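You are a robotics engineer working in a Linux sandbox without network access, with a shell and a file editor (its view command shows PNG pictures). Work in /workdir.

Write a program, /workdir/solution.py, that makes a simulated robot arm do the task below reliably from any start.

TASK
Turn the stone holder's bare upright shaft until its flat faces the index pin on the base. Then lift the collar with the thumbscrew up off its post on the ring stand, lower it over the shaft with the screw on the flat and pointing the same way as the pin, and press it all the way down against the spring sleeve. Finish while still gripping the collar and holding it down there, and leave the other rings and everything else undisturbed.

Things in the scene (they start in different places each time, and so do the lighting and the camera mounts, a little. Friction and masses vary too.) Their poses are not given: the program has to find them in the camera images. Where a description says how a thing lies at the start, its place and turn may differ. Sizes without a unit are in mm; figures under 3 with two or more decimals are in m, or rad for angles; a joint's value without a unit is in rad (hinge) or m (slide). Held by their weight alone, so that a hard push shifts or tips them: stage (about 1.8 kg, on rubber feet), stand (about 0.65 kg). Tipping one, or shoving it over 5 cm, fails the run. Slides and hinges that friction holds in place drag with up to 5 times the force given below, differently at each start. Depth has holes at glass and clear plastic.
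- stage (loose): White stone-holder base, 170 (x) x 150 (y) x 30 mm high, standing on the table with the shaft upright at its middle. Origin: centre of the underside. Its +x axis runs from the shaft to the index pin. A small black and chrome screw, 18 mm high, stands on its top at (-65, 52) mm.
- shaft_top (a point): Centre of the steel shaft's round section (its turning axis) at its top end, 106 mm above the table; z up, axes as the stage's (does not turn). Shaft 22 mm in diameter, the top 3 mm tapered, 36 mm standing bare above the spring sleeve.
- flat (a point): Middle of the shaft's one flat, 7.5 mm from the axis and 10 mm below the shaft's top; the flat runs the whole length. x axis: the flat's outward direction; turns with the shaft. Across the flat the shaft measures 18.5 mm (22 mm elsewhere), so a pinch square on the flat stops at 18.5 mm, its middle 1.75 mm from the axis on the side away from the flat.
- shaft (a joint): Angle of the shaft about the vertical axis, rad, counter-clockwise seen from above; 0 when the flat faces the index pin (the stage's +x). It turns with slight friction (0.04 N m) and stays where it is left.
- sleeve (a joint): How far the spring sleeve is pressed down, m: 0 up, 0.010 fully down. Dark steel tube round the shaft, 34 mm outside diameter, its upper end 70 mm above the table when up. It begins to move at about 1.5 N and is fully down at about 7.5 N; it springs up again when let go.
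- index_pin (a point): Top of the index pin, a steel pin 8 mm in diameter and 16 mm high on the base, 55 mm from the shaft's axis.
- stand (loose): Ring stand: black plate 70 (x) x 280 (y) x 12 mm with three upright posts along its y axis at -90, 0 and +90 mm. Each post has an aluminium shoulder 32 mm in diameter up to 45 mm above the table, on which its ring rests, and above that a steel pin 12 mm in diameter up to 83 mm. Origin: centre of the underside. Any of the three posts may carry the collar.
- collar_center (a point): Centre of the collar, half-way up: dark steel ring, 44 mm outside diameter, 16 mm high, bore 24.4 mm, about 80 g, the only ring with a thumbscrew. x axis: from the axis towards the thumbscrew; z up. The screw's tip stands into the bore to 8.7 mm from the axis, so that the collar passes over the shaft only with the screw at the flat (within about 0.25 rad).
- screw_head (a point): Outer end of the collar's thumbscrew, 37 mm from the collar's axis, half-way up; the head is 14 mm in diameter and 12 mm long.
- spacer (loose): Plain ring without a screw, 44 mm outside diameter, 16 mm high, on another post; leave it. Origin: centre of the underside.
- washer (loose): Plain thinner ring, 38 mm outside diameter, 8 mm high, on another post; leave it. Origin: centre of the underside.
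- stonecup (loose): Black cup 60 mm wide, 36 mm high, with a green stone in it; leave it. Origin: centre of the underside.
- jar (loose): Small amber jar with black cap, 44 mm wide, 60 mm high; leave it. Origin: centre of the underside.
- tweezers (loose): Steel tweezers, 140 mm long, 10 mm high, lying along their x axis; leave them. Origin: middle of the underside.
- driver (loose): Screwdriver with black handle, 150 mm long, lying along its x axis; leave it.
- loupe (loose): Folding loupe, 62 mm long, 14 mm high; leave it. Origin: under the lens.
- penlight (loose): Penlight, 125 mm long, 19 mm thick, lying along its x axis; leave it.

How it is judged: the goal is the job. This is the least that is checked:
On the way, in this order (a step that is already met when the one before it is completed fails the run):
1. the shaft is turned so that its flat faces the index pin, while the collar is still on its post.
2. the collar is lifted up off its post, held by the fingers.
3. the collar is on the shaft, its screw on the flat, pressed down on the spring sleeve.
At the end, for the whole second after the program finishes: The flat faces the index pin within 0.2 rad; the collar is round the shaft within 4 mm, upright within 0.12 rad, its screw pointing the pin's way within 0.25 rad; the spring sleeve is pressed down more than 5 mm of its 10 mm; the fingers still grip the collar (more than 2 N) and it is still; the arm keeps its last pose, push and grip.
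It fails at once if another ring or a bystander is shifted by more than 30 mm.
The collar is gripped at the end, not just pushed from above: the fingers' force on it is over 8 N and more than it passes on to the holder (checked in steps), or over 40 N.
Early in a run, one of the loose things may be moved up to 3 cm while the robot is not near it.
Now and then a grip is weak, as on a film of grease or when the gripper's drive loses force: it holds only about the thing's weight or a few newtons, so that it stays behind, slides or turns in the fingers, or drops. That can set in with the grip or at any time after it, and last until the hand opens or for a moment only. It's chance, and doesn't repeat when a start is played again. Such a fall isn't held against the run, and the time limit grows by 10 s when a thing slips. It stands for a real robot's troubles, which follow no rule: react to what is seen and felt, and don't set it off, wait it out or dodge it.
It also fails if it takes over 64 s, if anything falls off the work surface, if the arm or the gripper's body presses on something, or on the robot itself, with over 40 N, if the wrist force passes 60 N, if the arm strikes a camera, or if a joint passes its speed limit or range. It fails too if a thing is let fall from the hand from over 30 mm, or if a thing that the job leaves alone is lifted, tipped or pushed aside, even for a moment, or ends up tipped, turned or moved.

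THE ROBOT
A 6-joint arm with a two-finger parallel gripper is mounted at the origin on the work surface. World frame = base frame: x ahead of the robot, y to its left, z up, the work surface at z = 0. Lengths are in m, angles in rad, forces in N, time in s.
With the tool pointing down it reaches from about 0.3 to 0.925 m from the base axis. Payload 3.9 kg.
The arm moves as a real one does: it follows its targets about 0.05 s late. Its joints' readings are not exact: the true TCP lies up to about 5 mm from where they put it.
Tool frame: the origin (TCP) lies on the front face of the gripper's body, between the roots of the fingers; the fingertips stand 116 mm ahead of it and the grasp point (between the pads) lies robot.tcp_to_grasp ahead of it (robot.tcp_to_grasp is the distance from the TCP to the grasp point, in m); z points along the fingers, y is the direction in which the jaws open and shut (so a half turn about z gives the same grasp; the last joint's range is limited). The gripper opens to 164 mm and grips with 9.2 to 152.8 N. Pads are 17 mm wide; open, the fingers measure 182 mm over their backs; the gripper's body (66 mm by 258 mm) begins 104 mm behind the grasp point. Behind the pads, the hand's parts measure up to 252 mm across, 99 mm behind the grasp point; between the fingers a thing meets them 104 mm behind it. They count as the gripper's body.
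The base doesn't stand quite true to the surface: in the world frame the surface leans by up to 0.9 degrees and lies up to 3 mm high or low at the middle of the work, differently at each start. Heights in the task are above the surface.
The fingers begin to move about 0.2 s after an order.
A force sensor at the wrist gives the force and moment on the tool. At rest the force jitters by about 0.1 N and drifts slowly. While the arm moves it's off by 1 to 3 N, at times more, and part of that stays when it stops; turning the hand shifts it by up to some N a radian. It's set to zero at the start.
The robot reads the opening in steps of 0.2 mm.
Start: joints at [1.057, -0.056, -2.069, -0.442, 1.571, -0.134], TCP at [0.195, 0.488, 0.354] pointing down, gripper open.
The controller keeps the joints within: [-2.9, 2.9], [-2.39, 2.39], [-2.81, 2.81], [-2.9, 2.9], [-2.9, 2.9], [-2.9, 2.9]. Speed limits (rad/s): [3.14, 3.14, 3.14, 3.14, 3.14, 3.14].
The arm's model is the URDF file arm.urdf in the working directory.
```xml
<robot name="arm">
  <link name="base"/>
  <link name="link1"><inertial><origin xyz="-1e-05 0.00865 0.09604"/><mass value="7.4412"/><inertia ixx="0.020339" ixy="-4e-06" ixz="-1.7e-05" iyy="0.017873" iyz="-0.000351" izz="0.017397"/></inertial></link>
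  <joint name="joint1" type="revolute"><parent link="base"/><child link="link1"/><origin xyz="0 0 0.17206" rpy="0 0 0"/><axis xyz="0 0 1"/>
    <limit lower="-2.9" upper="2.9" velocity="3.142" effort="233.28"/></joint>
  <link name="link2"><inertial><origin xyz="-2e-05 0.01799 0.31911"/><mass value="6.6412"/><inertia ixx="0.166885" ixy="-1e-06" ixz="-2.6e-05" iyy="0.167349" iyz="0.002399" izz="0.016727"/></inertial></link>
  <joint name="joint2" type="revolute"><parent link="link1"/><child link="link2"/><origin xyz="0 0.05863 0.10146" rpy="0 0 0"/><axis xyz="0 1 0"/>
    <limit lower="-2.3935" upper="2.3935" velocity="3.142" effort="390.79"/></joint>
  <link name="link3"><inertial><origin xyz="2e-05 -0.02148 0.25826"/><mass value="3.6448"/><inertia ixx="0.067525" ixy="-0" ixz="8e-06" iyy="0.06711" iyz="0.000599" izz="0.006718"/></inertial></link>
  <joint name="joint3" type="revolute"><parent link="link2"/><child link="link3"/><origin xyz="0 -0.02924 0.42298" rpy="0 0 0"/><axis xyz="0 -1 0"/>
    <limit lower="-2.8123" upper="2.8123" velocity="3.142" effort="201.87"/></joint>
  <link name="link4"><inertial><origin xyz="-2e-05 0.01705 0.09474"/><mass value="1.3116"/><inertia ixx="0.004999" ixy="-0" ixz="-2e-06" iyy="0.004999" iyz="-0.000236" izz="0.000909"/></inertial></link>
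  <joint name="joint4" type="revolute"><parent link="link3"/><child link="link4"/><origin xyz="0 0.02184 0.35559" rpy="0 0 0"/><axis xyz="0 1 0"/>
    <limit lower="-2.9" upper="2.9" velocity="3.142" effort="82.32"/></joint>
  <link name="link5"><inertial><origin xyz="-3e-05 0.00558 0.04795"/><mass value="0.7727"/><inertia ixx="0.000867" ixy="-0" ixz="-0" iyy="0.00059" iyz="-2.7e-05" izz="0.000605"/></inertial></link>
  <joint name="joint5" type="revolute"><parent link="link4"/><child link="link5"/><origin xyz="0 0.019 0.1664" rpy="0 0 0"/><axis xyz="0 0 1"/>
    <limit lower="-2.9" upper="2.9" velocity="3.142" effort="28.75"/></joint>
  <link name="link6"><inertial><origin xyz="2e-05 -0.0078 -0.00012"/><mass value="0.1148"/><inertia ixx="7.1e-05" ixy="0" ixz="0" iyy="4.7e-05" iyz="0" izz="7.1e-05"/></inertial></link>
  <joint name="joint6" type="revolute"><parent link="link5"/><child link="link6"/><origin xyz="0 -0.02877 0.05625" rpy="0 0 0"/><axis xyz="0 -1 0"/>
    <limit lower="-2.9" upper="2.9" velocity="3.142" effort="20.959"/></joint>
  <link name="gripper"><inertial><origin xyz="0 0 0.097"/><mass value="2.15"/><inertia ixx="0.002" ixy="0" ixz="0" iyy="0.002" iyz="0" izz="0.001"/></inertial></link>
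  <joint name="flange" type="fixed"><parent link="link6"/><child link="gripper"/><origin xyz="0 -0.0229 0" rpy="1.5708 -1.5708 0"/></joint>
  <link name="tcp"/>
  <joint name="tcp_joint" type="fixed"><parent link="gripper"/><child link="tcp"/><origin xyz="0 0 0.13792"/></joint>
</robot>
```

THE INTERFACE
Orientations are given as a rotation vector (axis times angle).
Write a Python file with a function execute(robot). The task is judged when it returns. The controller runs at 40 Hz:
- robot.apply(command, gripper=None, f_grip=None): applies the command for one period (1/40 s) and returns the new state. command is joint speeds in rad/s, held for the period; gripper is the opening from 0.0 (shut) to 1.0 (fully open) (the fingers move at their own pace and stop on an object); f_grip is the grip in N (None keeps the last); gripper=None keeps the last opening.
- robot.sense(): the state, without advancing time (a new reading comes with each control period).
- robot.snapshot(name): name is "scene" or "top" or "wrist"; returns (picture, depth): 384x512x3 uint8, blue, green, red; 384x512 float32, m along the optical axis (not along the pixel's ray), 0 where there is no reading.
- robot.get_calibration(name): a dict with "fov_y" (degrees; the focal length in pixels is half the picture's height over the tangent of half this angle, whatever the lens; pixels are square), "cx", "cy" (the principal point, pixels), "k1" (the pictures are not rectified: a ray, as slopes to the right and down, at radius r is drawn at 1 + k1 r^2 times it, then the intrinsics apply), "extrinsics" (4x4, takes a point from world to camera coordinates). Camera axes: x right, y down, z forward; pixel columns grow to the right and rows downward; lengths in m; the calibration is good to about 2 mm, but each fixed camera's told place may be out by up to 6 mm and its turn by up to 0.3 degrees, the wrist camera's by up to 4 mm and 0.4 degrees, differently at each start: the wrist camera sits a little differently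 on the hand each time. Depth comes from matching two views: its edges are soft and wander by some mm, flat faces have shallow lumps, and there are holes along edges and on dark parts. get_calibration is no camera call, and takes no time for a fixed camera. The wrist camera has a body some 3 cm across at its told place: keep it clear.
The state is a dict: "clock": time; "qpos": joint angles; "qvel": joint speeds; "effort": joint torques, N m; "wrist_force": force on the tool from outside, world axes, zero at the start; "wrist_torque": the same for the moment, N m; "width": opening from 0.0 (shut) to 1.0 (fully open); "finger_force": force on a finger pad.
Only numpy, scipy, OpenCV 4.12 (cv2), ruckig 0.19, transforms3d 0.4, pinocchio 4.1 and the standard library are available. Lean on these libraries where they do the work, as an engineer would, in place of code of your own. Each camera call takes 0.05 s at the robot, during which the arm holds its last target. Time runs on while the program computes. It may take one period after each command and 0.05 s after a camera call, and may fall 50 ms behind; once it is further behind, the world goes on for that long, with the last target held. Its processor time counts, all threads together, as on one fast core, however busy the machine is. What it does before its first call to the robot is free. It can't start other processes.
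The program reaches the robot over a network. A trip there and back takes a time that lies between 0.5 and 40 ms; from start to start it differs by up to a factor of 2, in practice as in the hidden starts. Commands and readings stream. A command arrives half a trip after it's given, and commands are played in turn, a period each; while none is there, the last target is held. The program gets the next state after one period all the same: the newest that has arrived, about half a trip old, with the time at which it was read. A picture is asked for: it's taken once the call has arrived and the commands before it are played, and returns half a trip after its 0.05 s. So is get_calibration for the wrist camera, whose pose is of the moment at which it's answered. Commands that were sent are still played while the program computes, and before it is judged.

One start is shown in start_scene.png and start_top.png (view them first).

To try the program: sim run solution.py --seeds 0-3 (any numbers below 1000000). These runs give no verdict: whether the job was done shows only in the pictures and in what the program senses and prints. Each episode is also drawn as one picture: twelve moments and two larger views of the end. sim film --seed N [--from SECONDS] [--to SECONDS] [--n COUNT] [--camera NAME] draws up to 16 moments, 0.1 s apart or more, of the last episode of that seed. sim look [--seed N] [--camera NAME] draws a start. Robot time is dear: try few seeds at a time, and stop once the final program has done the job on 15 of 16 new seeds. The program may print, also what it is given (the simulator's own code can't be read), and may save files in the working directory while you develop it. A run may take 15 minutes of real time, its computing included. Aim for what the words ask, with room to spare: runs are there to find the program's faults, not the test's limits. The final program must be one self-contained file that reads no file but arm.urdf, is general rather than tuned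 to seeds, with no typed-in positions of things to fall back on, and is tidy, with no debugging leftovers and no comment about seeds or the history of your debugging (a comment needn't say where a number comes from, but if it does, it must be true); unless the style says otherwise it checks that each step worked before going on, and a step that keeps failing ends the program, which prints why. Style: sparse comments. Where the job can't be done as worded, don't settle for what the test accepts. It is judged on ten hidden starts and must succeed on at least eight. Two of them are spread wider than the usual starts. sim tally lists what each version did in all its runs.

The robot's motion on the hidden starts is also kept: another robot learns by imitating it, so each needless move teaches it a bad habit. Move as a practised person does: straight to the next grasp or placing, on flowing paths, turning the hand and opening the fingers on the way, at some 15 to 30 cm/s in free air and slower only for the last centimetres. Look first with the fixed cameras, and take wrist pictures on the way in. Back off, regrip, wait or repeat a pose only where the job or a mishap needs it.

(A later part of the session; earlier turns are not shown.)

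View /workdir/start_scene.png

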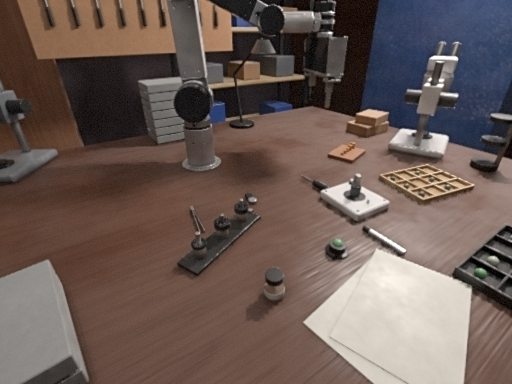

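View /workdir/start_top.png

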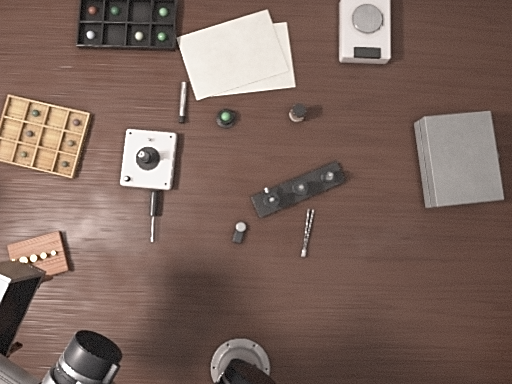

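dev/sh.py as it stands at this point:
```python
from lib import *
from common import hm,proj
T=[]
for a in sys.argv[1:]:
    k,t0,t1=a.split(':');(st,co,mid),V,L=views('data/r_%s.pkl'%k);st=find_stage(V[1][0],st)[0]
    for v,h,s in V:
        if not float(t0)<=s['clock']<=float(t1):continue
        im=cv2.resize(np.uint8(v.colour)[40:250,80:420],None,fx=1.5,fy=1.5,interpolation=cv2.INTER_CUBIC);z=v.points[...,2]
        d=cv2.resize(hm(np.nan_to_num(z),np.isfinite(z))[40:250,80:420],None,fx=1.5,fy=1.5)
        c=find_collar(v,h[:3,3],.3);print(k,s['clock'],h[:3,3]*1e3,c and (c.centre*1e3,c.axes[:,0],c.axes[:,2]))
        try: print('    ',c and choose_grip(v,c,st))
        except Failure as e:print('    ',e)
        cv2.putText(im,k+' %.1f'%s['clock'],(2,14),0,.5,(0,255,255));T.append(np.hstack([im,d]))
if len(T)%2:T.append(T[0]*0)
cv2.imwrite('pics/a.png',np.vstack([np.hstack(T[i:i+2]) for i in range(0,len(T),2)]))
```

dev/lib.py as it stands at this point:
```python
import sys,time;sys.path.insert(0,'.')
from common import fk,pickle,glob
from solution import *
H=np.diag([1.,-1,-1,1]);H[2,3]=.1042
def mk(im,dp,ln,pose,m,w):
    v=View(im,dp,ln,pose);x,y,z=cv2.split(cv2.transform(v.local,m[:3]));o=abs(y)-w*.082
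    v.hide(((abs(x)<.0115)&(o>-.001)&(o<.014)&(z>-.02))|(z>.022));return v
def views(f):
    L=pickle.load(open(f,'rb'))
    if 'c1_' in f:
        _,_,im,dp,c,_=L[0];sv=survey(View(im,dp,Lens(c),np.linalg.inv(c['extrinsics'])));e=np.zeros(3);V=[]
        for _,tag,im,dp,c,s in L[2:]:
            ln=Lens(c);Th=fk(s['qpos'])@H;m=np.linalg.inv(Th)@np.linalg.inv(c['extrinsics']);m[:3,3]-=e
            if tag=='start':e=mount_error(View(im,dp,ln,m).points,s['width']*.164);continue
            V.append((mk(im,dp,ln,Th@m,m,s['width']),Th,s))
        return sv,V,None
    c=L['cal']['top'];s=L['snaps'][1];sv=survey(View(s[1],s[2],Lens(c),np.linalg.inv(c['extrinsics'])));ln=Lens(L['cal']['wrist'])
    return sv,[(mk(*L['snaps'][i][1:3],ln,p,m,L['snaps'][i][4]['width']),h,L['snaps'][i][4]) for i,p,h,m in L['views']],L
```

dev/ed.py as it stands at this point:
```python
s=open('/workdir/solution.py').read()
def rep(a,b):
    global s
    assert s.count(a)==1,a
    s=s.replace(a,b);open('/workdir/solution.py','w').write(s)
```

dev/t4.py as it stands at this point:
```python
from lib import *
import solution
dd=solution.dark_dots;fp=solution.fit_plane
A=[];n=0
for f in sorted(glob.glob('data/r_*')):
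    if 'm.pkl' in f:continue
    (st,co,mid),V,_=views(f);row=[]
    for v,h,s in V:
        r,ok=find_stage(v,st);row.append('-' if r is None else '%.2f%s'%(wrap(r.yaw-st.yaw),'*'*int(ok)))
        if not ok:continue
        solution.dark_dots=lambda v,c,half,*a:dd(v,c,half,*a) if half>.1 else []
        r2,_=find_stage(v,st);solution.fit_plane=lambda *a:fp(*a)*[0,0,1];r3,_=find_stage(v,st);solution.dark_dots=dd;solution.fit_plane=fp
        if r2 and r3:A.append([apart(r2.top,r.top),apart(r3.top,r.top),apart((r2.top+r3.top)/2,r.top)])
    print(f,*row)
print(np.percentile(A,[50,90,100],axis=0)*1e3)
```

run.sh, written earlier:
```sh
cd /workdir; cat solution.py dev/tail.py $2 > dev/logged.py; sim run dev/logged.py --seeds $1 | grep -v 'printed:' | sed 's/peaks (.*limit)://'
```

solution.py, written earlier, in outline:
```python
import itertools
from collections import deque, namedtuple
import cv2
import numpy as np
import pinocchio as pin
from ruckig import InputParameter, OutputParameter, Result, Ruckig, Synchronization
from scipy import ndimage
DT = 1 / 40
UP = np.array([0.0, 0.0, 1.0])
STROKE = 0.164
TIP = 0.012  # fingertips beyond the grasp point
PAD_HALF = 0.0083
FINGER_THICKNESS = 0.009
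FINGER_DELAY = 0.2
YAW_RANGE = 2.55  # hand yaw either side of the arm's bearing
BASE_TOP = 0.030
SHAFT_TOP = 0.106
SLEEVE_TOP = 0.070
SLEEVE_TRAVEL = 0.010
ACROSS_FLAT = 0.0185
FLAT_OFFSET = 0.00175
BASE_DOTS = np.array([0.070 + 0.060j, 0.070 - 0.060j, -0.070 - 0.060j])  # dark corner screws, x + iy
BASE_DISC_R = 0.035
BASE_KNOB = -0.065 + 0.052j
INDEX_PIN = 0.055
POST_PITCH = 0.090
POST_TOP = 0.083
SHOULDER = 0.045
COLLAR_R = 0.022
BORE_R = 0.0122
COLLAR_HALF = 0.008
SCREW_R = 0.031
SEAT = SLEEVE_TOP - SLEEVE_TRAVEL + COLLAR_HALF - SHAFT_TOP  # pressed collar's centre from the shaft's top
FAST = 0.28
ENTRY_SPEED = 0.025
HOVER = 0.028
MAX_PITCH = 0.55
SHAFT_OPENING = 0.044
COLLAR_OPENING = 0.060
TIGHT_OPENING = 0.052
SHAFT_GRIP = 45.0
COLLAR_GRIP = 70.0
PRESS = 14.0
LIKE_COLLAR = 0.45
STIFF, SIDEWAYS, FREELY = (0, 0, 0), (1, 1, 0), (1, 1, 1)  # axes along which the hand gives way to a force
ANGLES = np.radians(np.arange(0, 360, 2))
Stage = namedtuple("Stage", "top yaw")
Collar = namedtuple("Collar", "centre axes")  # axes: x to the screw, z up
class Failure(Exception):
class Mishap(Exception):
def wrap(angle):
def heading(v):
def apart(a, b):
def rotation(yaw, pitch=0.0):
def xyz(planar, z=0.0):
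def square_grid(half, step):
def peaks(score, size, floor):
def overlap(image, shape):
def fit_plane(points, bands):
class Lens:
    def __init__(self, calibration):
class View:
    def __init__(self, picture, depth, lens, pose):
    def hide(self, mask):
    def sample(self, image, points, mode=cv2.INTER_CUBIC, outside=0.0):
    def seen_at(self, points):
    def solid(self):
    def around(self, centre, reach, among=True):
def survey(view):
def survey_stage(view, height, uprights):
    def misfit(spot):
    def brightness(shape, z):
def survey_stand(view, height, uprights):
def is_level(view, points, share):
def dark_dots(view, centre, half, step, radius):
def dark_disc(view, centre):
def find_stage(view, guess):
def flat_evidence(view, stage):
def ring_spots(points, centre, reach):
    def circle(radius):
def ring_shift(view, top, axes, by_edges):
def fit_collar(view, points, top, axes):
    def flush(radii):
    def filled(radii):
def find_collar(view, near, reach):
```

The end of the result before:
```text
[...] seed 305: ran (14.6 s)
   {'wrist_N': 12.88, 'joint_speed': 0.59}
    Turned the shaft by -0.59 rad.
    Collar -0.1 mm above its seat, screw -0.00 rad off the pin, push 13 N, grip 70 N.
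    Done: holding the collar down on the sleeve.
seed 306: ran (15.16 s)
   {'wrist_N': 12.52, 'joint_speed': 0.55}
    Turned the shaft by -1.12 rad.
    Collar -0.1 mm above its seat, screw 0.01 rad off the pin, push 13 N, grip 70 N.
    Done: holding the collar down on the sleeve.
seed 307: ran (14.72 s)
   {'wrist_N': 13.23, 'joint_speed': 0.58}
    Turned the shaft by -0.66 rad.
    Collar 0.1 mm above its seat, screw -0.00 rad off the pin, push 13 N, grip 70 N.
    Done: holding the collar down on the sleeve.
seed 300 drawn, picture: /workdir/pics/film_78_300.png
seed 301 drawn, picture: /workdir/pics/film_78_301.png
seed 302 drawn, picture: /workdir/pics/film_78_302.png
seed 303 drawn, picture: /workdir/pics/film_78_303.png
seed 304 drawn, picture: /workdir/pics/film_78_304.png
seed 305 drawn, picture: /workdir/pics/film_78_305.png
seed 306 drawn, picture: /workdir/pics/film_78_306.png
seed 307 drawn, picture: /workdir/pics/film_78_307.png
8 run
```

```bash
cd /workdir; bash dev/run.sh 301 | tee /tmp/o; k=$(grep -o 'log [0-9]*' /tmp/o | cut -c5-); python dev/sh.py $k:0:7 >/dev/null; cat > dev/t7.py <<E
from lib import *
(st,co,mid),V,_=views('data/r_$k.pkl');print(st);T=[]
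for v,h,s in V:
    r,ok=find_stage(v,st);print(s['clock'],h[:3,3]*1e3,r,ok)
    if r:T.append(np.uint8(np.clip(v.sample(v.colour,r.top+xyz(square_grid(.02,.00015))),0,255)))
cv2.imwrite('pics/b.png',np.hstack(T))
E
python dev/t7.py
```

View /workdir/pics/a.png

View /workdir/pics/b.png

```text
seed 301: ran (9.17 s)
   {'wrist_N': 2.63, 'joint_speed': 0.42}
    Stopped: the wrist camera cannot make out the shaft.
    log 029940 end 6.7 after 1 s: F [-0.   0.4 -0.2] grip 0
seed 301 drawn, picture: /workdir/pics/film_79_301.png
1 run
Stage(top=array([0.54, 0.29, 0.11]), yaw=np.float64(-0.2792526803190931))
1.775 [488.69 316.1  182.89] Stage(top=array([0.53, 0.27, 0.1 ]), yaw=np.float64(-0.3057368708101079)) True
2.4417 [526.27 274.8  129.91] Stage(top=array([0.53, 0.28, 0.1 ]), yaw=np.float64(-0.3062623241893774)) True
3.3083 [526.06 274.77 171.13] Stage(top=array([0.52, 0.28, 0.1 ]), yaw=np.float64(-0.30710166935014327)) True
4.2 [525.75 275.25 131.43] Stage(top=array([0.53, 0.28, 0.1 ]), yaw=np.float64(-0.30554655690520505)) True
5.0583 [525.73 275.27 170.88] Stage(top=array([0.52, 0.28, 0.1 ]), yaw=np.float64(-0.306176578808777)) True
5.925 [525.67 275.24 131.35] Stage(top=array([0.53, 0.28, 0.1 ]), yaw=np.float64(-0.306151568511426)) True
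```

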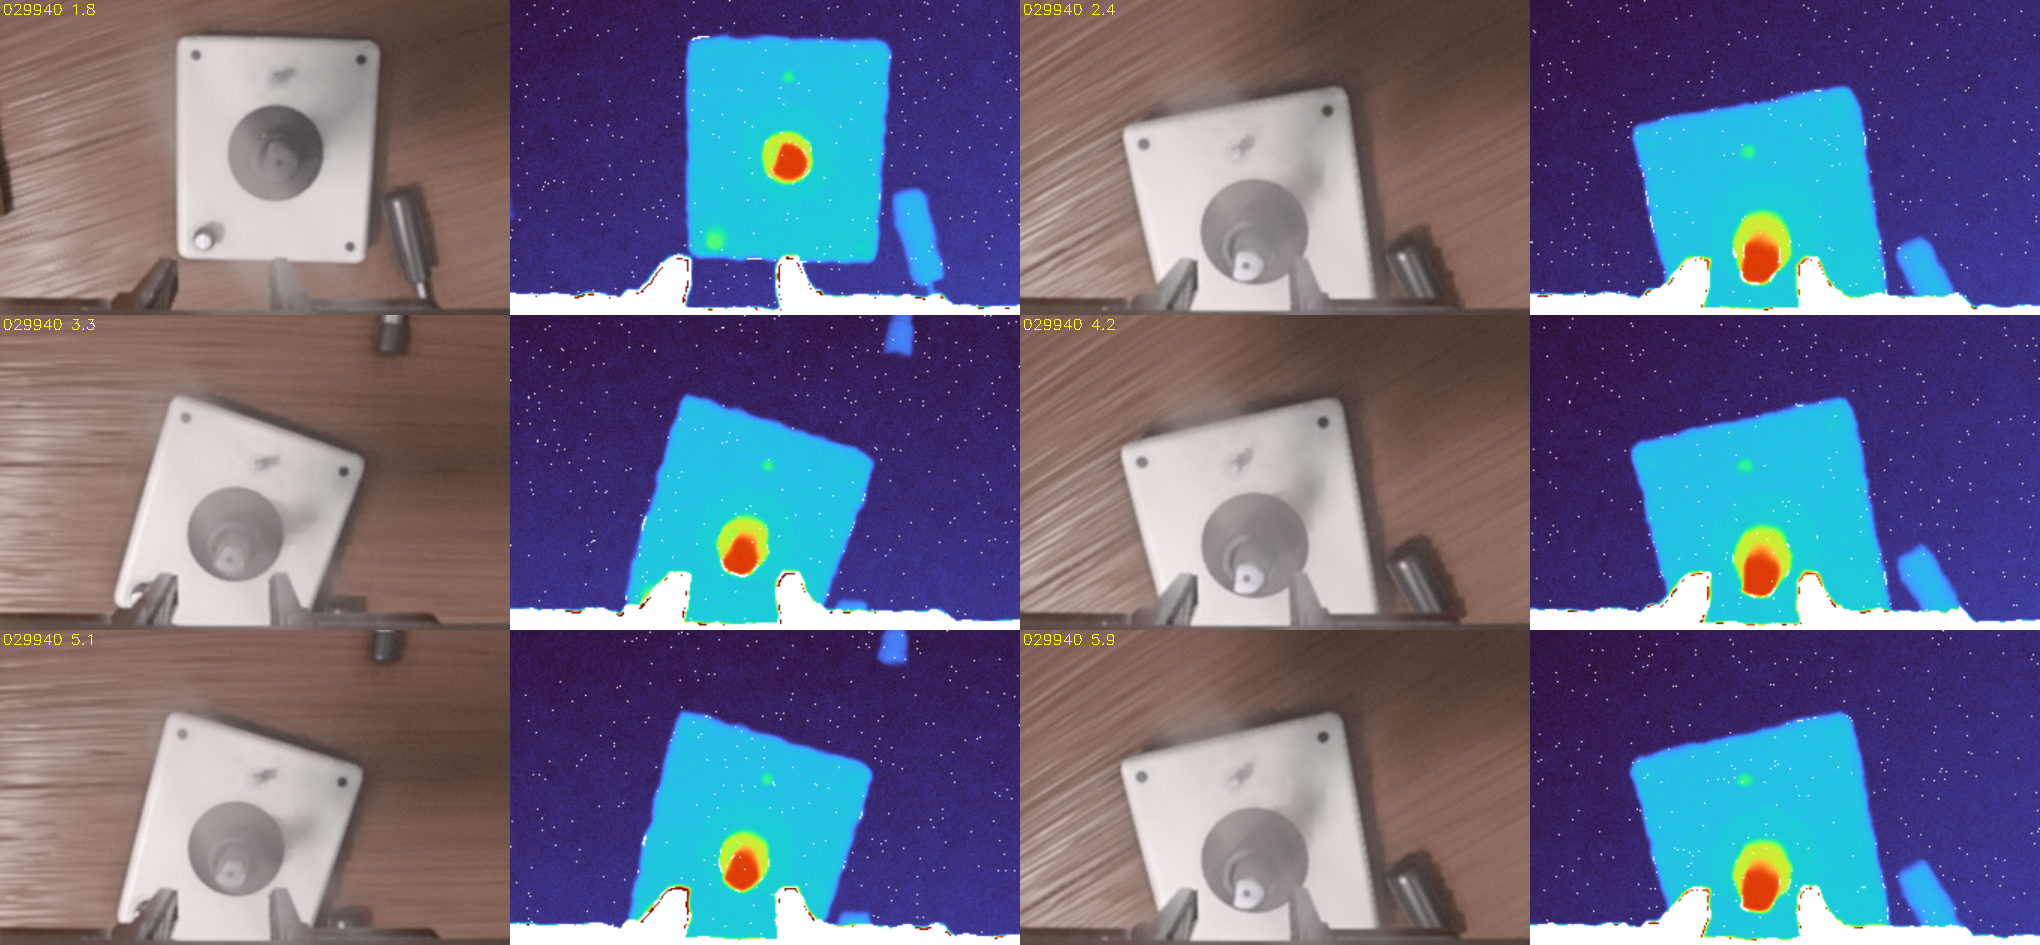

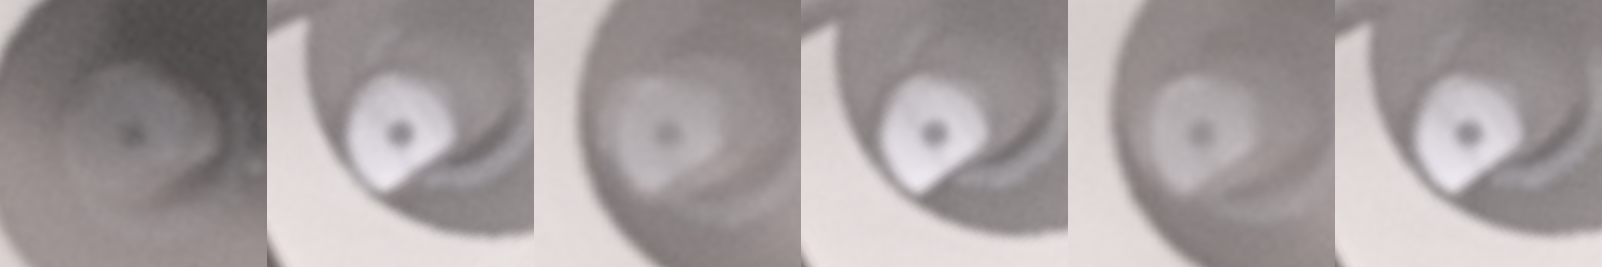

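```bash
cd /workdir; cat > dev/t7.py <<E
from lib import *
import solution
(st,co,mid),V,_=views('data/r_029940.pkl');np.set_printoptions(precision=4)
dd=solution.dark_dots
def d(*a):
    r=dd(*a);print('   dots',a[1],np.array(r));return r
solution.dark_dots=d
for v,h,s in V[:4]:
    r,ok=find_stage(v,st);ev=flat_evidence(v,r);print(s['clock'],h[:3,3]*1e3,heading(h[:3,0]),r,ok,wrap(ANGLES[ev.argmax()]));st=r
E
python dev/t7.py; sed -n '/^def is_level/,/^def flat_ev/p' solution.py
```

```text
   dots [0.5248 0.2744 0.1008] [0.5252+0.2748j 0.5314+0.2677j]
   dots [0.5421 0.2859 0.0248] [0.5724+0.1967j 0.4382+0.2387j 0.6086+0.311j ]
1.775 [488.6922 316.0983 182.8861] -0.2810422554938419 Stage(top=array([0.5252, 0.2748, 0.1008]), yaw=np.float64(-0.3057368708101079)) True 1.3962634015954638
   dots [0.5253 0.2732 0.1013] [0.5192+0.267j]
   dots [0.5252 0.2748 0.0253] [0.5727+0.1968j 0.6087+0.3108j 0.5777+0.2534j]
2.4417 [526.2681 274.8034 129.9107] -0.4803080251675868 Stage(top=array([0.5257, 0.275 , 0.1013]), yaw=np.float64(-0.3078907747890091)) False 1.221730476396031
   dots [0.5255 0.274  0.1014] [0.5249+0.275j]
   dots [0.5257 0.275  0.0254] [0.5718+0.1967j 0.6082+0.311j  0.5774+0.2537j]
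3.3083 [526.0551 274.7665 171.1341] 0.018160871558100544 Stage(top=array([0.5249, 0.275 , 0.1014]), yaw=np.float64(-0.30767223199823884)) True 1.3264502315156905
   dots [0.525  0.2732 0.1013] [0.5183+0.2797j]
   dots [0.5249 0.275  0.0253] [0.5726+0.1969j 0.6086+0.3109j 0.5774+0.254j ]
4.2 [525.7549 275.2451 131.4326] -0.5163933245977527 Stage(top=array([0.5257, 0.2751, 0.1013]), yaw=np.float64(-0.3078075833427211)) False 1.221730476396031
def is_level(view, points, share):
    """Whether that share of the depth readings towards the points lies at their height."""
    offset = np.abs(view.seen_at(points)[..., 2] - points[..., 2])
    return (offset < 0.005).sum() > share * max(np.isfinite(offset).sum(), 0.6 * offset.size)


def dark_dots(view, centre, half, step, radius):
    """Small dark dots that lie on the level surface through centre, as x + iy, clearest first."""
    grid = square_grid(half, step) + complex(*centre[:2])
    plane = xyz(grid, centre[2])
    patch = cv2.GaussianBlur(view.sample(view.gray, plane), (0, 0), 0.18 * radius / step)
    rim = cv2.erode(patch, np.uint8(np.abs(np.abs(square_grid(radius, step)) - radius) < step / 2))
    contrast = (rim - patch) / (rim + 10)
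    dots = []
    for i, j in peaks(contrast, round(2 * radius / step), 0.07)[:12]:
        near = np.s_[max(i - 5, 0):i + 6, max(j - 5, 0):j + 6]
        if is_level(view, plane[near], 0.6):
            weight = np.maximum((rim[i, j] + patch[i, j]) / 2 - patch[near], 0)
            dots.append(np.average(grid[near], weights=weight))
    return dots


def dark_disc(view, centre):
    """The centre of the dark disc round the sleeve, as a list of x + iy with at most one entry."""
    step, search, half = 0.001, 0.05, BASE_DISC_R + 0.003
    plane = centre + xyz(square_grid(search + half, step))
    gy, gx = np.gradient(np.log(view.sample(view.gray, plane, cv2.INTER_LINEAR) + 10))
    weight = (np.abs(view.seen_at(plane)[..., 2] - centre[2]) < 0.005) / (np.hypot(gx, gy) + 0.1)
    stencil = square_grid(half, step)
    rim = np.exp(-((np.abs(stencil) - BASE_DISC_R) / step) ** 2 + 1j * np.angle(stencil))
    score = (overlap(gx * weight, rim.real) + overlap(gy * weight, rim.imag)) / np.abs(rim).sum()
    if score.max() < 0.13:
        return []
    shift = np.average(square_grid(search, step), weights=np.maximum(score - 0.85 * score.max(), 0))
    return [complex(*centre[:2]) + shift]


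def find_stage(view, guess):
    """The stage's pose from the marks on its base and shaft, and whether the shaft's top is in sight."""
    points = view.around(guess.top, 0.075)
    base = points[np.abs(points[:, 2] - (guess.top[2] - SHAFT_TOP + BASE_TOP)) < 0.014]
    if len(base) < 500:
        return None, False
    a, b, level = fit_plane(base[::4] - [*guess.top[:2], 0], (0.004, 0.0015, 0.001))
    lean = -complex(a, b) * (SHAFT_TOP - BASE_TOP)
    top = level + SHAFT_TOP - BASE_TOP
    face = points[np.abs(points[:, 2] - top) < 0.003]
    axis = dark_dots(view, np.r_[np.median(face[:, :2], 0), top], 0.007, 0.0003, 0.0033) if len(face) > 60 else []
    axis = [dot for dot in axis if is_level(view, xyz(dot + square_grid(0.0035, 0.0005), top), 0.75)][:1]
    dots = dark_dots(view, np.r_[guess.top[:2], level], 0.14, 0.001, 0.006)
    middle = [dot - lean for dot in axis] or dark_disc(view, np.r_[guess.top[:2], level])
    matches = [(0j, spot) for spot in middle] + list(itertools.product(BASE_DOTS, dots))
    best, best_score = (Stage(xyz(middle[0] + lean, top), guess.yaw) if middle else None, bool(axis)), 0
    for (m0, d0), (m1, d1) in itertools.combinations(matches, 2):
        if m0 == m1 or abs(abs(d1 - d0) - abs(m1 - m0)) > 0.004:
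            continue
        turn = np.exp(1j * np.angle((d1 - d0) / (m1 - m0)))
        origin = (d0 + d1 - turn * (m0 + m1)) / 2
        if abs(origin - complex(*guess.top[:2])) > 0.065:
            continue
        model, seen = np.array([(m, d) for m, d in matches if abs(origin + turn * m - d) < 0.005]).T
        pin_top = view.seen_at(xyz(origin + turn * INDEX_PIN + square_grid(0.002, 0.001), level + 0.014))
        pin_seen = np.mean(np.abs(pin_top[..., 2] - level - 0.013) < 0.009)
        score = len(model) + 2 * pin_seen + 0.5 * np.cos(np.angle(turn) - guess.yaw)
        if score > best_score:
            yaw = np.angle(np.vdot(model - model.mean(), seen - seen.mean()))
            in_sight = bool(axis) and model[0] == 0
            origin = seen[0] if in_sight else seen.mean() - np.exp(1j * yaw) * model.mean()
            best, best_score = (Stage(xyz(origin + lean, top), yaw), in_sight), score
    return best


def flat_evidence(view, stage):
```

```bash
cd /workdir; cat > dev/ed9.py <<'E'
import ed
from ed import rep
def between(a,b,new):
    i=ed.s.index(a);rep(ed.s[i:ed.s.index(b,i)],new)
rep("    grid = square_grid(half, step) + complex(*centre[:2])\n    plane = xyz(grid, centre[2])","    grid = square_grid(half + radius, step) + complex(*centre[:2])\n    plane = xyz(grid, centre[2])")
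rep("    rim = cv2.erode(patch, np.uint8(np.abs(np.abs(square_grid(radius, step)) - radius) < step / 2))\n","    circle = np.uint8(np.abs(np.abs(square_grid(radius, step)) - radius) < step / 2)\n    rim = cv2.erode(patch, circle, borderValue=0)\n")
between("    axis = [dot for dot in axis if is_level","    for (m0, d0)",'''    axis = [dot - lean for dot in axis if shaft_in_sight(view, xyz(dot, top))]
    disc = dark_disc(view, np.r_[guess.top[:2], level])
    axis = [spot for spot in axis if not disc or abs(spot - disc[0]) < 0.0025][:1]
    middle = axis or disc
    dots = dark_dots(view, np.r_[guess.top[:2], level], 0.135, 0.001, 0.006)
    matches = [(0j, spot) for spot in middle] + list(itertools.product(BASE_DOTS, dots))
    best, best_score = Stage(xyz(middle[0] + lean, top), guess.yaw) if middle else None, 0
''')
between("            in_sight = bool(axis)","def flat_evidence",'''            origin = seen[0] if axis and model[0] == 0 else seen.mean() - np.exp(1j * yaw) * model.mean()
            best, best_score = Stage(xyz(origin + lean, top), yaw), score
    return best, best is not None and shaft_in_sight(view, best.top)


''')
rep("0.007, 0.0003, 0.0033","0.005, 0.0003, 0.0033")
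rep("def dark_dots(",'''def shaft_in_sight(view, top):
    return is_level(view, top + xyz(square_grid(0.0035, 0.0005)), 0.75)


def dark_dots(''')
E
python dev/ed9.py; cat > dev/t8.py <<'E'
from lib import *
rng=np.random.default_rng(0);worst=0
for f in sorted(glob.glob('data/r_*')+glob.glob('data/c1*')):
    (st,co,mid),V,_=views(f);row=[]
    for v,h,s in V:
        r,ok=find_stage(v,st)
        if r is None:row.append('-');continue
        st=r;R=[find_stage(v,Stage(r.top+rng.uniform(-1,1,3)*[.03,.03,.006],r.yaw+rng.uniform(-.1,.1))) for _ in range(6)]
        row.append('[%d/%d %.1f %.2f]'%(sum(o for _,o in R),sum(x is not None for x,_ in R),max([apart(x.top,r.top) for x,_ in R if x]+[0])*1e3,max([abs(wrap(x.yaw-r.yaw)) for x,_ in R if x]+[0])))
    print(f[5:14],*row)
E
python dev/t8.py;  sim run solution.py --seeds 301 | grep -v 'printed:' | sed 's/peaks (.*limit)://'
```

```text
c1_15917. [6/6 0.2 0.00] [6/6 0.1 0.00] [6/6 0.1 0.00] [6/6 0.1 0.00] [0/6 0.9 0.00] - -
c1_25425. [6/6 0.0 0.00] [6/6 0.0 0.00] [6/6 0.0 0.00] [6/6 0.1 0.00] [6/6 0.1 0.01] - -
c1_36007. [6/6 0.1 0.00] [6/6 0.1 0.00] [6/6 0.2 0.00] [6/6 0.1 0.00] [6/6 0.2 0.01] - -
c1_47810. [6/6 0.0 0.00] [6/6 0.1 0.00] [6/6 0.1 0.00] [6/6 0.1 0.00] [6/6 0.1 0.00] - -
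r_015917. [6/6 0.1 0.00] [6/6 0.2 0.00] [6/6 0.1 0.00] [6/6 0.2 0.00] [6/6 0.2 0.00] - [0/6 0.8 0.00] [0/6 0.6 0.00]
r_015917d [6/6 0.1 0.00] [6/6 0.2 0.00] [6/6 0.1 0.00] [6/6 0.2 0.00] [6/6 0.1 0.00] - [6/6 0.1 0.00] [6/6 0.2 0.00] [6/6 0.1 0.00] [0/6 0.8 0.00] [0/6 0.7 0.00]
r_015917m [6/6 0.2 0.00] [6/6 0.2 0.00] [6/6 0.2 0.00] [6/6 0.2 0.00] [6/6 0.2 0.00] [6/6 0.2 0.00] - [0/6 0.5 0.00] [0/6 0.6 0.00] [0/6 0.5 0.00] [0/6 0.9 0.00]
r_023009d [6/6 0.0 0.00] [6/6 0.3 0.00] [6/6 0.1 0.00] [6/6 0.1 0.00] - [0/6 0.6 0.00] [0/6 0.8 0.00] [0/6 0.7 0.00] [0/6 1.2 0.00]
r_025425. [6/6 0.0 0.00] [6/6 0.1 0.00] [6/6 0.1 0.00] - [0/6 0.8 0.00] [0/6 0.7 0.00]
r_025425d [6/6 0.0 0.00] [6/6 0.0 0.00] [6/6 0.1 0.00] - [0/6 1.1 0.00] - [0/6 0.6 0.00] [0/6 1.0 0.00]
r_025425m [6/6 0.0 0.00] [6/6 0.1 0.00] [6/6 0.0 0.00] [6/6 0.0 0.00] [6/6 0.2 0.01] - [0/6 0.9 0.00] [6/6 0.0 0.00] [0/6 1.2 0.00] [0/6 0.6 0.00]
r_025425w [6/6 0.0 0.00] [6/6 0.1 0.00] [6/6 0.2 0.00] - - [0/6 0.4 0.00] [0/6 0.8 0.00]
r_029540d [6/6 0.0 0.00] [6/6 0.2 0.00] [6/6 0.2 0.00] [6/6 0.2 0.00] [6/6 0.2 0.00] - [6/6 0.5 0.00] [6/6 0.2 0.00] [0/6 2.7 0.00] - [0/6 0.6 0.00] [0/6 0.6 0.00]
r_029606d [6/6 0.0 0.00] [6/6 0.1 0.00] [6/6 0.3 0.00] - - - [0/6 0.4 0.00] [0/6 0.6 0.00]
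r_029940. [6/6 0.0 0.00] [6/6 0.1 0.00] [6/6 0.2 0.00] [6/6 0.2 0.00] [6/6 0.2 0.00] [6/6 0.2 0.00]
r_034770. [6/6 0.0 0.00] [6/6 0.1 0.00] [6/6 0.2 0.00] - [0/6 1.0 0.00] [0/6 0.5 0.00]
r_036007. [6/6 0.1 0.00] [6/6 0.2 0.00] [6/6 0.1 0.00] [0/6 1.2 0.00] [0/6 0.5 0.00] [0/6 0.5 0.00]
r_036007d [6/6 0.0 0.00] [6/6 0.1 0.00] [6/6 0.1 0.00] [0/6 1.4 0.00] - [0/6 0.3 0.00] [0/6 0.6 0.00]
r_036007m [6/6 0.1 0.00] [6/6 0.1 0.00] [6/6 0.1 0.00] [6/6 0.2 0.00] [6/6 0.1 0.01] [0/6 1.7 0.00] [0/6 0.9 0.00] [0/6 0.2 0.00]
r_036007w [6/6 0.1 0.00] [6/6 0.1 0.00] [6/6 0.0 0.00] [0/6 1.8 0.00] [0/6 0.8 0.00] [0/6 0.4 0.00] [0/6 0.5 0.00] [0/6 0.3 0.00]
r_046334d [6/6 0.1 0.00] [6/6 0.2 0.00] [6/6 0.2 0.00] - [0/6 2.6 0.00] [0/6 2.0 0.00] [0/6 1.0 0.00] [0/6 0.6 0.00]
r_047810. [6/6 0.0 0.00] [6/6 0.1 0.00] [6/6 0.1 0.00] - [0/6 1.4 0.00] [0/6 0.6 0.00]
r_047810d [6/6 0.0 0.00] [6/6 0.2 0.00] [6/6 0.2 0.00] - [6/6 0.1 0.00] [6/6 0.1 0.00] [6/6 0.1 0.00] [0/6 0.7 0.00] [0/6 0.7 0.00]
r_047810m [6/6 0.1 0.00] [6/6 0.1 0.00] [6/6 0.0 0.00] [6/6 0.1 0.00] [6/6 0.1 0.01] - [0/6 0.7 0.00] [6/6 0.0 0.00] [0/6 0.3 0.00]
r_047810w [6/6 0.0 0.00] [6/6 0.1 0.00] [6/6 0.1 0.00] - [0/6 0.9 0.00] [0/6 1.6 0.00]
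seed 301: ran (15.01 s, 0.05 s of it while the program computed)
   {'wrist_N': 12.92, 'joint_speed': 0.54}
    Turned the shaft by -1.29 rad.
    Collar -0.1 mm above its seat, screw -0.00 rad off the pin, push 12 N, grip 70 N.
    Done: holding the collar down on the sleeve.
seed 301 drawn, picture: /workdir/pics/film_80_301.png
1 run
```

```bash
cd /workdir; cat > dev/ed10.py <<'E'
from ed import rep
rep('''    a, b, level = fit_plane(base[::4] - [*guess.top[:2], 0], (0.004, 0.0015, 0.001))
''','''    whole = view.around(guess.top, 0.13)[::4]
    whole = whole[np.abs(whole[:, 2] - np.median(base[:, 2])) < 0.003]
    a, b, level = fit_plane(whole - [*guess.top[:2], 0], (0.003, 0.0012, 0.0007, 0.0007))
''')
E
python dev/ed10.py; python dev/t8.py | grep -o '\[[^]]*\]' | awk '{print $2}' | sort -n | uniq -c | tr '\n' ';'; python dev/t4.py | tail -3; cat > dev/t9.py <<'E'
from lib import *
rng=np.random.default_rng(0);A=[];B=[]
for f in sorted(glob.glob('data/r_*')+glob.glob('data/c1*')):
    (st,co,mid),V,_=views(f)
    for v,h,s in V:
        if s['finger_force']>5:
            hd=pin.SE3(h);B.append(fit_collar(v,v.around(h[:3,3],.05),hd.act(.008*UP),h[:3,:3])[1])
        elif apart(h[:3,3],co.centre)<.01:
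            for k in range(4):
                n=mid+rng.uniform(-.03,.03,3);P=v.around(n,.17);l=sorted([fit_collar(v,P,t,np.eye(3))[1] for t in ring_spots(P,n,.17)[:10]]+[0]);A.append(l[-2:])
print(len(A),'others max, collar min',np.max(A,0)[0],np.min(A,0)[1],'held',np.sort(B)[:10])
E
python dev/t9.py
```

```text
     24 0.0;     83 0.1;     48 0.2;      5 0.3;      3 0.4;      2 0.5;      1 0.7;      1 1.0;[[0.33 0.93 0.53]
 [0.7  1.85 1.06]
 [0.83 2.09 1.29]]
104 others max, collar min 0.274401087595532 0.9386617100371747 held [0. 0. 0. 0. 0. 0. 0. 0. 0. 0.]
```

```bash
cd /workdir; cat > dev/t9.py <<'E'
from lib import *
for f in sorted(glob.glob('data/r_*')):
    (st,co,mid),V,_=views(f);row=[]
    for v,h,s in V:
        if s['finger_force']>5:
            hd=pin.SE3(h);row.append('[t%.1f w%.0f %.2f %s]'%(s['clock'],s['width']*164,fit_collar(v,v.around(h[:3,3],.05),hd.act(.008*UP),h[:3,:3])[1],find_held_collar(v,hd) is not None))
    print(f[7:14],*row)
E
python dev/t9.py
```

```text
015917. [t12.2 w44 0.98 True] [t14.6 w44 0.96 True]
015917d [t19.5 w43 0.00 True] [t22.6 w43 0.00 True]
015917m [t19.6 w43 0.98 True] [t23.6 w43 0.95 True] [t24.8 w43 0.96 True]
023009d [t17.3 w43 0.00 True] [t20.3 w43 0.00 True]
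025425. [t10.2 w43 0.98 True] [t12.5 w43 0.97 True]
025425d [t17.6 w43 0.00 True] [t20.8 w43 0.00 True]
025425m [t20.3 w44 0.96 True] [t29.0 w43 0.00 True] [t32.3 w43 0.00 True]
025425w [t14.3 w43 0.98 True] [t17.4 w43 0.96 True]
029540d [t21.8 w43 0.00 True] [t25.0 w43 0.00 True]
029606d [t16.6 w43 0.96 True] [t20.0 w43 0.98 True]
029940.
034770. [t13.3 w43 0.98 True] [t17.2 w43 0.99 True]
036007. [t10.5 w44 0.97 True] [t13.3 w44 0.96 True]
036007d [t13.4 w43 0.98 True] [t16.3 w43 0.96 True]
036007m [t18.9 w43 0.98 True] [t21.9 w43 0.95 True]
036007w [t10.4 w44 0.97 True] [t13.9 w44 0.97 True] [t15.3 w43 0.94 True] [t16.6 w43 0.97 True]
046334d [t18.0 w43 0.96 True] [t21.2 w43 0.92 True]
047810. [t10.4 w44 0.97 True] [t12.8 w44 0.97 True]
047810d [t18.6 w44 0.95 True] [t21.7 w44 0.94 True]
047810m [t22.0 w43 0.96 True] [t22.9 w43 0.97 True] [t25.8 w43 0.93 True]
047810w [t11.4 w43 0.97 True] [t14.5 w43 0.96 True]
```

```bash
cd /workdir; md5sum solution.py; sim run solution.py --seeds 400-407 | grep -v -e 'printed:' | sed 's/peaks (.*limit)://'
```

```text
9d20d3c7df834533bf8c3954225e59b5  solution.py
seed 400: ran (16.96 s)
   {'wrist_N': 12.35, 'joint_speed': 0.49}
    Turned the shaft by -0.84 rad.
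    Collar -0.1 mm above its seat, screw -0.01 rad off the pin, push 14 N, grip 70 N.
    Done: holding the collar down on the sleeve.
seed 401: ran (15.63 s)
   {'wrist_N': 13.15, 'joint_speed': 0.42}
    Turned the shaft by -1.40 rad.
    Collar -0.2 mm above its seat, screw -0.00 rad off the pin, push 13 N, grip 70 N.
    Done: holding the collar down on the sleeve.
seed 402: ran (14.41 s)
   {'wrist_N': 13.07, 'joint_speed': 0.62}
    Turned the shaft by -1.29 rad.
    Collar -0.0 mm above its seat, screw 0.00 rad off the pin, push 12 N, grip 70 N.
    Done: holding the collar down on the sleeve.
seed 403: ran (15.31 s)
   {'wrist_N': 13.7, 'joint_speed': 0.43}
    Turned the shaft by -1.01 rad.
    Collar -0.1 mm above its seat, screw -0.01 rad off the pin, push 12 N, grip 70 N.
    Done: holding the collar down on the sleeve.
seed 404: ran (15.25 s)
   {'wrist_N': 13.84, 'joint_speed': 0.52}
    Turned the shaft by -0.94 rad.
    Collar -0.0 mm above its seat, screw 0.00 rad off the pin, push 13 N, grip 70 N.
    Done: holding the collar down on the sleeve.
seed 405: ran (15.87 s)
   {'wrist_N': 11.72, 'joint_speed': 0.55}
    Turned the shaft by -1.12 rad.
    Collar -0.2 mm above its seat, screw -0.05 rad off the pin, push 13 N, grip 70 N.
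    Done: holding the collar down on the sleeve.
seed 406: ran (17.77 s)
   {'wrist_N': 12.86, 'joint_speed': 0.52}
    Turned the shaft by -0.87 rad.
    Collar -0.4 mm above its seat, screw -0.01 rad off the pin, push 13 N, grip 70 N.
    Done: holding the collar down on the sleeve.
seed 407: ran (14.7 s)
   {'wrist_N': 12.45, 'joint_speed': 0.75}
    Turned the shaft by -1.08 rad.
    Collar -0.1 mm above its seat, screw -0.00 rad off the pin, push 13 N, grip 70 N.
    Done: holding the collar down on the sleeve.
seed 400 drawn, picture: /workdir/pics/film_88_400.png
seed 401 drawn, picture: /workdir/pics/film_88_401.png
seed 402 drawn, picture: /workdir/pics/film_88_402.png
seed 403 drawn, picture: /workdir/pics/film_88_403.png
seed 404 drawn, picture: /workdir/pics/film_88_404.png
seed 405 drawn, picture: /workdir/pics/film_88_405.png
seed 406 drawn, picture: /workdir/pics/film_88_406.png
seed 407 drawn, picture: /workdir/pics/film_88_407.png
8 run
```

```bash
cd /workdir; sim run solution.py --seeds 408-415 | grep -v -e 'printed:' -e drawn | sed 's/peaks (.*limit)://'; python -c "
import cv2,glob,numpy as np
T=[]
for s in range(400,416):
    im=cv2.imread(glob.glob('pics/film_*_%d.png'%s)[0]);t=np.hstack([im[745:985,160:400],cv2.resize(im[745:1045,680:1100],(336,240))]);cv2.putText(t,str(s),(3,16),0,.6,(0,255,255));T.append(t)
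cv2.imwrite('pics/a.png',np.vstack([np.hstack(T[i:i+4]) for i in range(0,16,4)]))"; sim tally | tail -20; awk 'length>120' solution.py; python -m pyflakes solution.py; grep -n '#' solution.py
```

View /workdir/pics/a.png

```text
seed 408: ran (15.08 s)
   {'wrist_N': 12.27, 'joint_speed': 0.7}
    Turned the shaft by -0.87 rad.
    Collar -0.1 mm above its seat, screw 0.00 rad off the pin, push 13 N, grip 70 N.
    Done: holding the collar down on the sleeve.
seed 409: ran (14.09 s)
   {'wrist_N': 13.88, 'joint_speed': 0.68}
    Turned the shaft by -0.91 rad.
    Collar -0.5 mm above its seat, screw 0.01 rad off the pin, push 13 N, grip 70 N.
    Done: holding the collar down on the sleeve.
seed 410: ran (15.34 s)
   {'wrist_N': 14.26, 'joint_speed': 0.47}
    Turned the shaft by -0.80 rad.
    Collar -0.1 mm above its seat, screw 0.00 rad off the pin, push 12 N, grip 70 N.
    Done: holding the collar down on the sleeve.
seed 411: ran (15.87 s, 0.06 s of it while the program computed)
   {'wrist_N': 12.97, 'joint_speed': 0.48}
    Turned the shaft by -1.26 rad.
    Collar -0.2 mm above its seat, screw 0.02 rad off the pin, push 13 N, grip 70 N.
    Done: holding the collar down on the sleeve.
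seed 412: ran (15.32 s)
   {'wrist_N': 13.85, 'joint_speed': 0.56}
    Turned the shaft by -1.05 rad.
    Collar -0.1 mm above its seat, screw 0.01 rad off the pin, push 13 N, grip 70 N.
    Done: holding the collar down on the sleeve.
seed 413: ran (15.56 s)
   {'wrist_N': 12.36, 'joint_speed': 0.59}
    Turned the shaft by -0.49 rad.
    Collar -0.2 mm above its seat, screw -0.00 rad off the pin, push 13 N, grip 70 N.
    Done: holding the collar down on the sleeve.
seed 414: ran (16.77 s, 0.05 s of it while the program computed)
   {'wrist_N': 12.47, 'joint_speed': 0.45}
    Turned the shaft by -0.98 rad.
    Collar -0.1 mm above its seat, screw 0.00 rad off the pin, push 13 N, grip 70 N.
    Done: holding the collar down on the sleeve.
seed 415: ran (15.37 s)
   {'wrist_N': 13.74, 'joint_speed': 0.74}
    Turned the shaft by -1.26 rad.
    Collar -0.1 mm above its seat, screw 0.01 rad off the pin, push 13 N, grip 70 N.
    Done: holding the collar down on the sleeve.
8 run
versions 1-4: 17 runs
version 5, dev/logged.py: 4 runs, on seeds 0-3; peak wrist force 45 N, highest fall 69 mm, largest shift of a thing to be left alone 5 mm
version 6, dev/logged.py: 6 runs, on seeds 2-7; peak wrist force 12 N, highest fall 52 mm, largest shift of a thing to be left alone 6 mm
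version 7, dev/logged.py: 4 runs, on seeds 0-3; peak wrist force 55 N, highest fall 1 mm, largest shift of a thing to be left alone 19 mm
version 8, dev/logged.py: 3 runs, on seeds 0,2-3; peak wrist force 18 N, highest fall 6 mm, largest shift of a thing to be left alone 0 mm
version 9, dev/logged.py: 3 runs, on seeds 0,2-3; peak wrist force 15 N, highest fall 17 mm, largest shift of a thing to be left alone 0 mm
version 10, dev/sv.py: 24 runs, on seeds 100-123; peak wrist force 0 N, highest fall 0 mm, largest shift of a thing to be left alone 0 mm
version 11, solution.py: 8 runs, on seeds 200-207; peak wrist force 13 N, highest fall 0 mm, largest shift of a thing to be left alone 0 mm
version 12, dev/logged.py: 1 runs, on seeds 200; peak wrist force 10 N, highest fall 0 mm, largest shift of a thing to be left alone 0 mm
version 13, solution.py: 8 runs, on seeds 300-307; peak wrist force 14 N, highest fall 0 mm, largest shift of a thing to be left alone 0 mm
version 14, dev/logged.py: 1 runs, on seeds 301; peak wrist force 3 N, highest fall 0 mm, largest shift of a thing to be left alone 0 mm
version 15, solution.py: 1 runs, on seeds 301; peak wrist force 13 N, highest fall 0 mm, largest shift of a thing to be left alone 0 mm
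version 16, solution.py as it stands: 16 runs, on seeds 400-415; peak wrist force 14 N, highest fall 0 mm, largest shift of a thing to be left alone 0 mm
16:TIP = 0.012  # fingertips beyond the grasp point
20:YAW_RANGE = 2.55  # hand yaw either side of the arm's bearing
28:BASE_DOTS = np.array([0.070 + 0.060j, 0.070 - 0.060j, -0.070 - 0.060j])  # dark corner screws, x + iy
40:SEAT = SLEEVE_TOP - SLEEVE_TRAVEL + COLLAR_HALF - SHAFT_TOP  # pressed collar's centre from the shaft's top
53:STIFF, SIDEWAYS, FREELY = (0, 0, 0), (1, 1, 0), (1, 1, 1)  # axes along which the hand gives way to a force
58:Collar = namedtuple("Collar", "centre axes")  # axes: x to the screw, z up
69:# ---------------------------------------------------------------- geometry
123:# ---------------------------------------------------------------- cameras
175:# ---------------------------------------------------------------- the overhead survey
231:    score += 0.15 * np.cos(ANGLES - np.angle(posts[1]))  # when in doubt, the direction that turns the wrist least
237:# ---------------------------------------------------------------- the holder from close by
335:# ---------------------------------------------------------------- the collar from close by
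447:# ---------------------------------------------------------------- the arm
618:# ---------------------------------------------------------------- turning the shaft
667:        square = pinched and -0.0015 < arm.width - ACROSS_FLAT < 0.0001  # the pads give a little
686:# ---------------------------------------------------------------- taking the collar
782:# ---------------------------------------------------------------- fitting the collar
```

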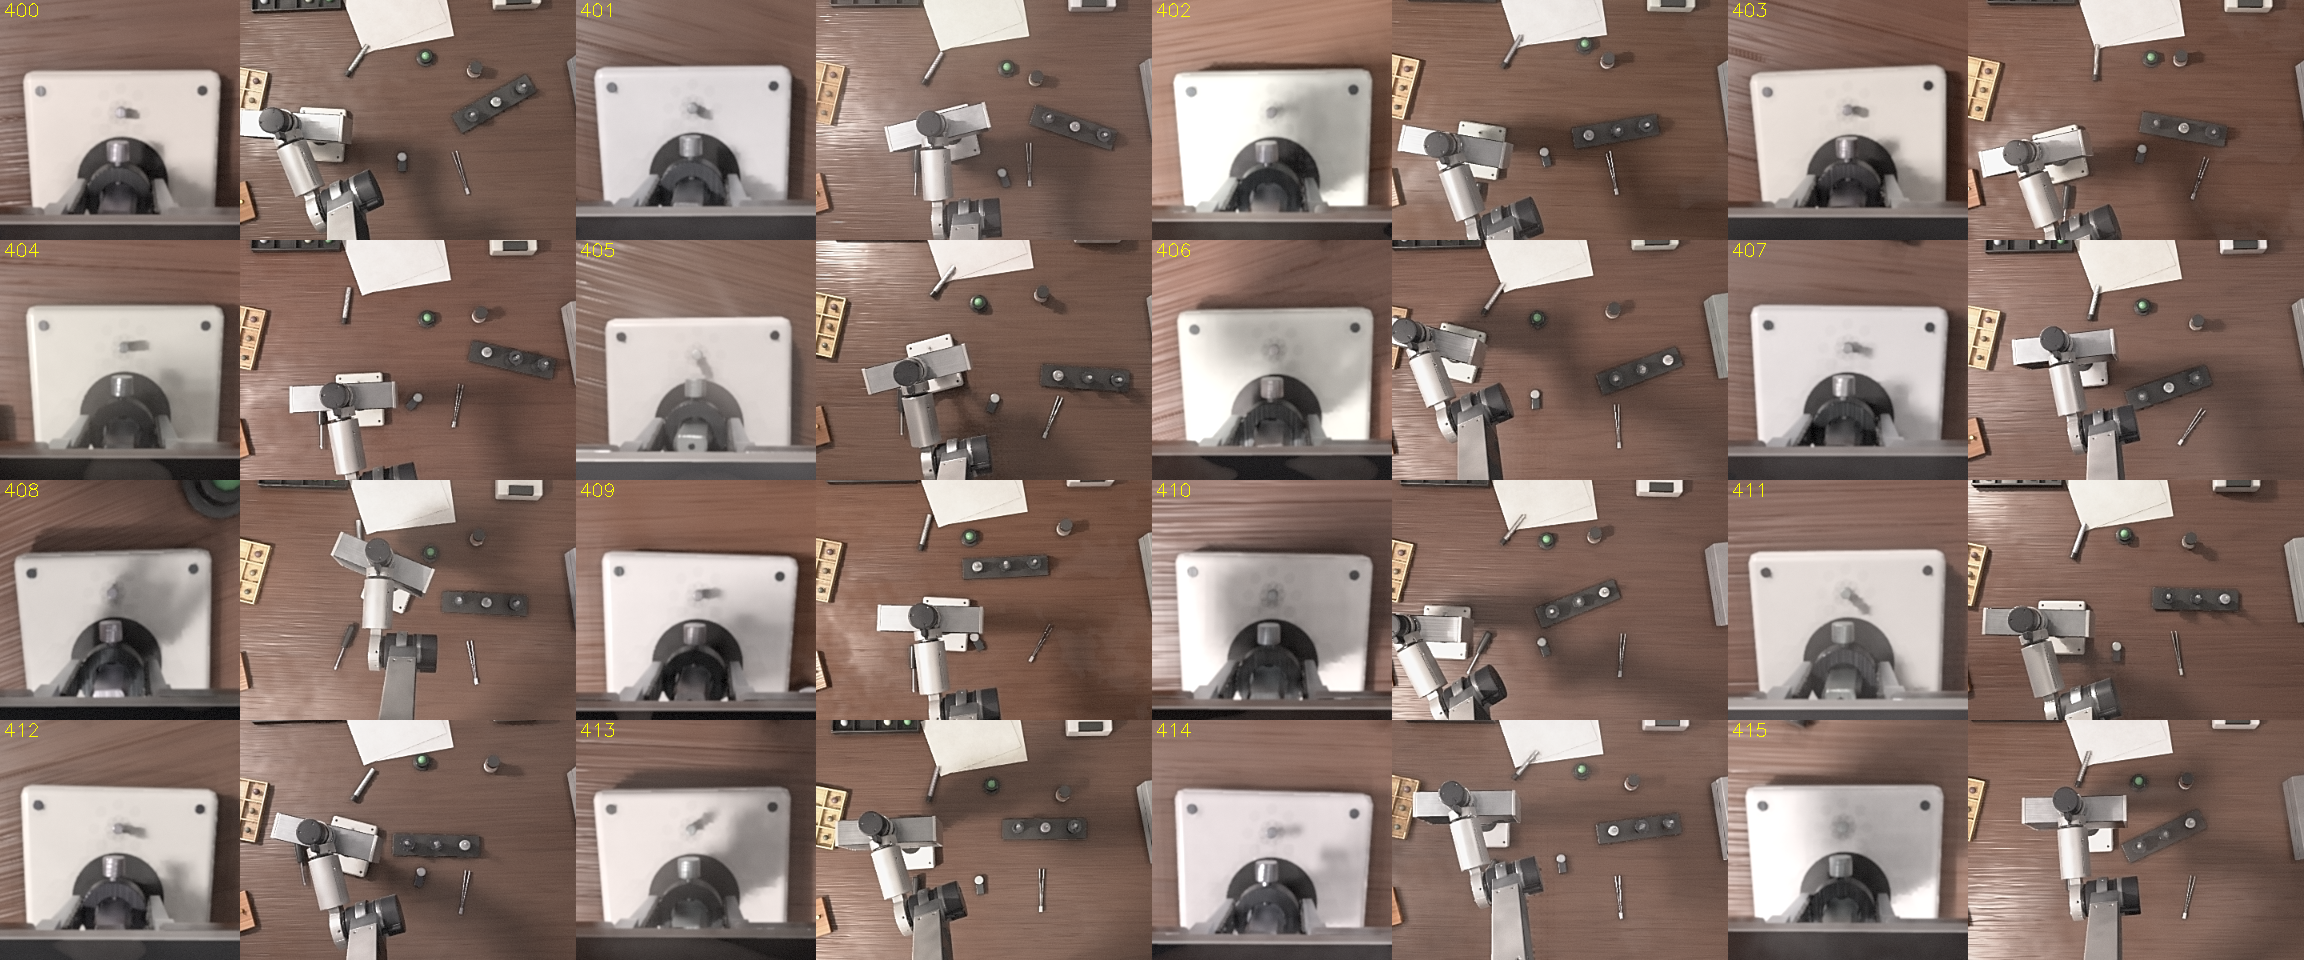

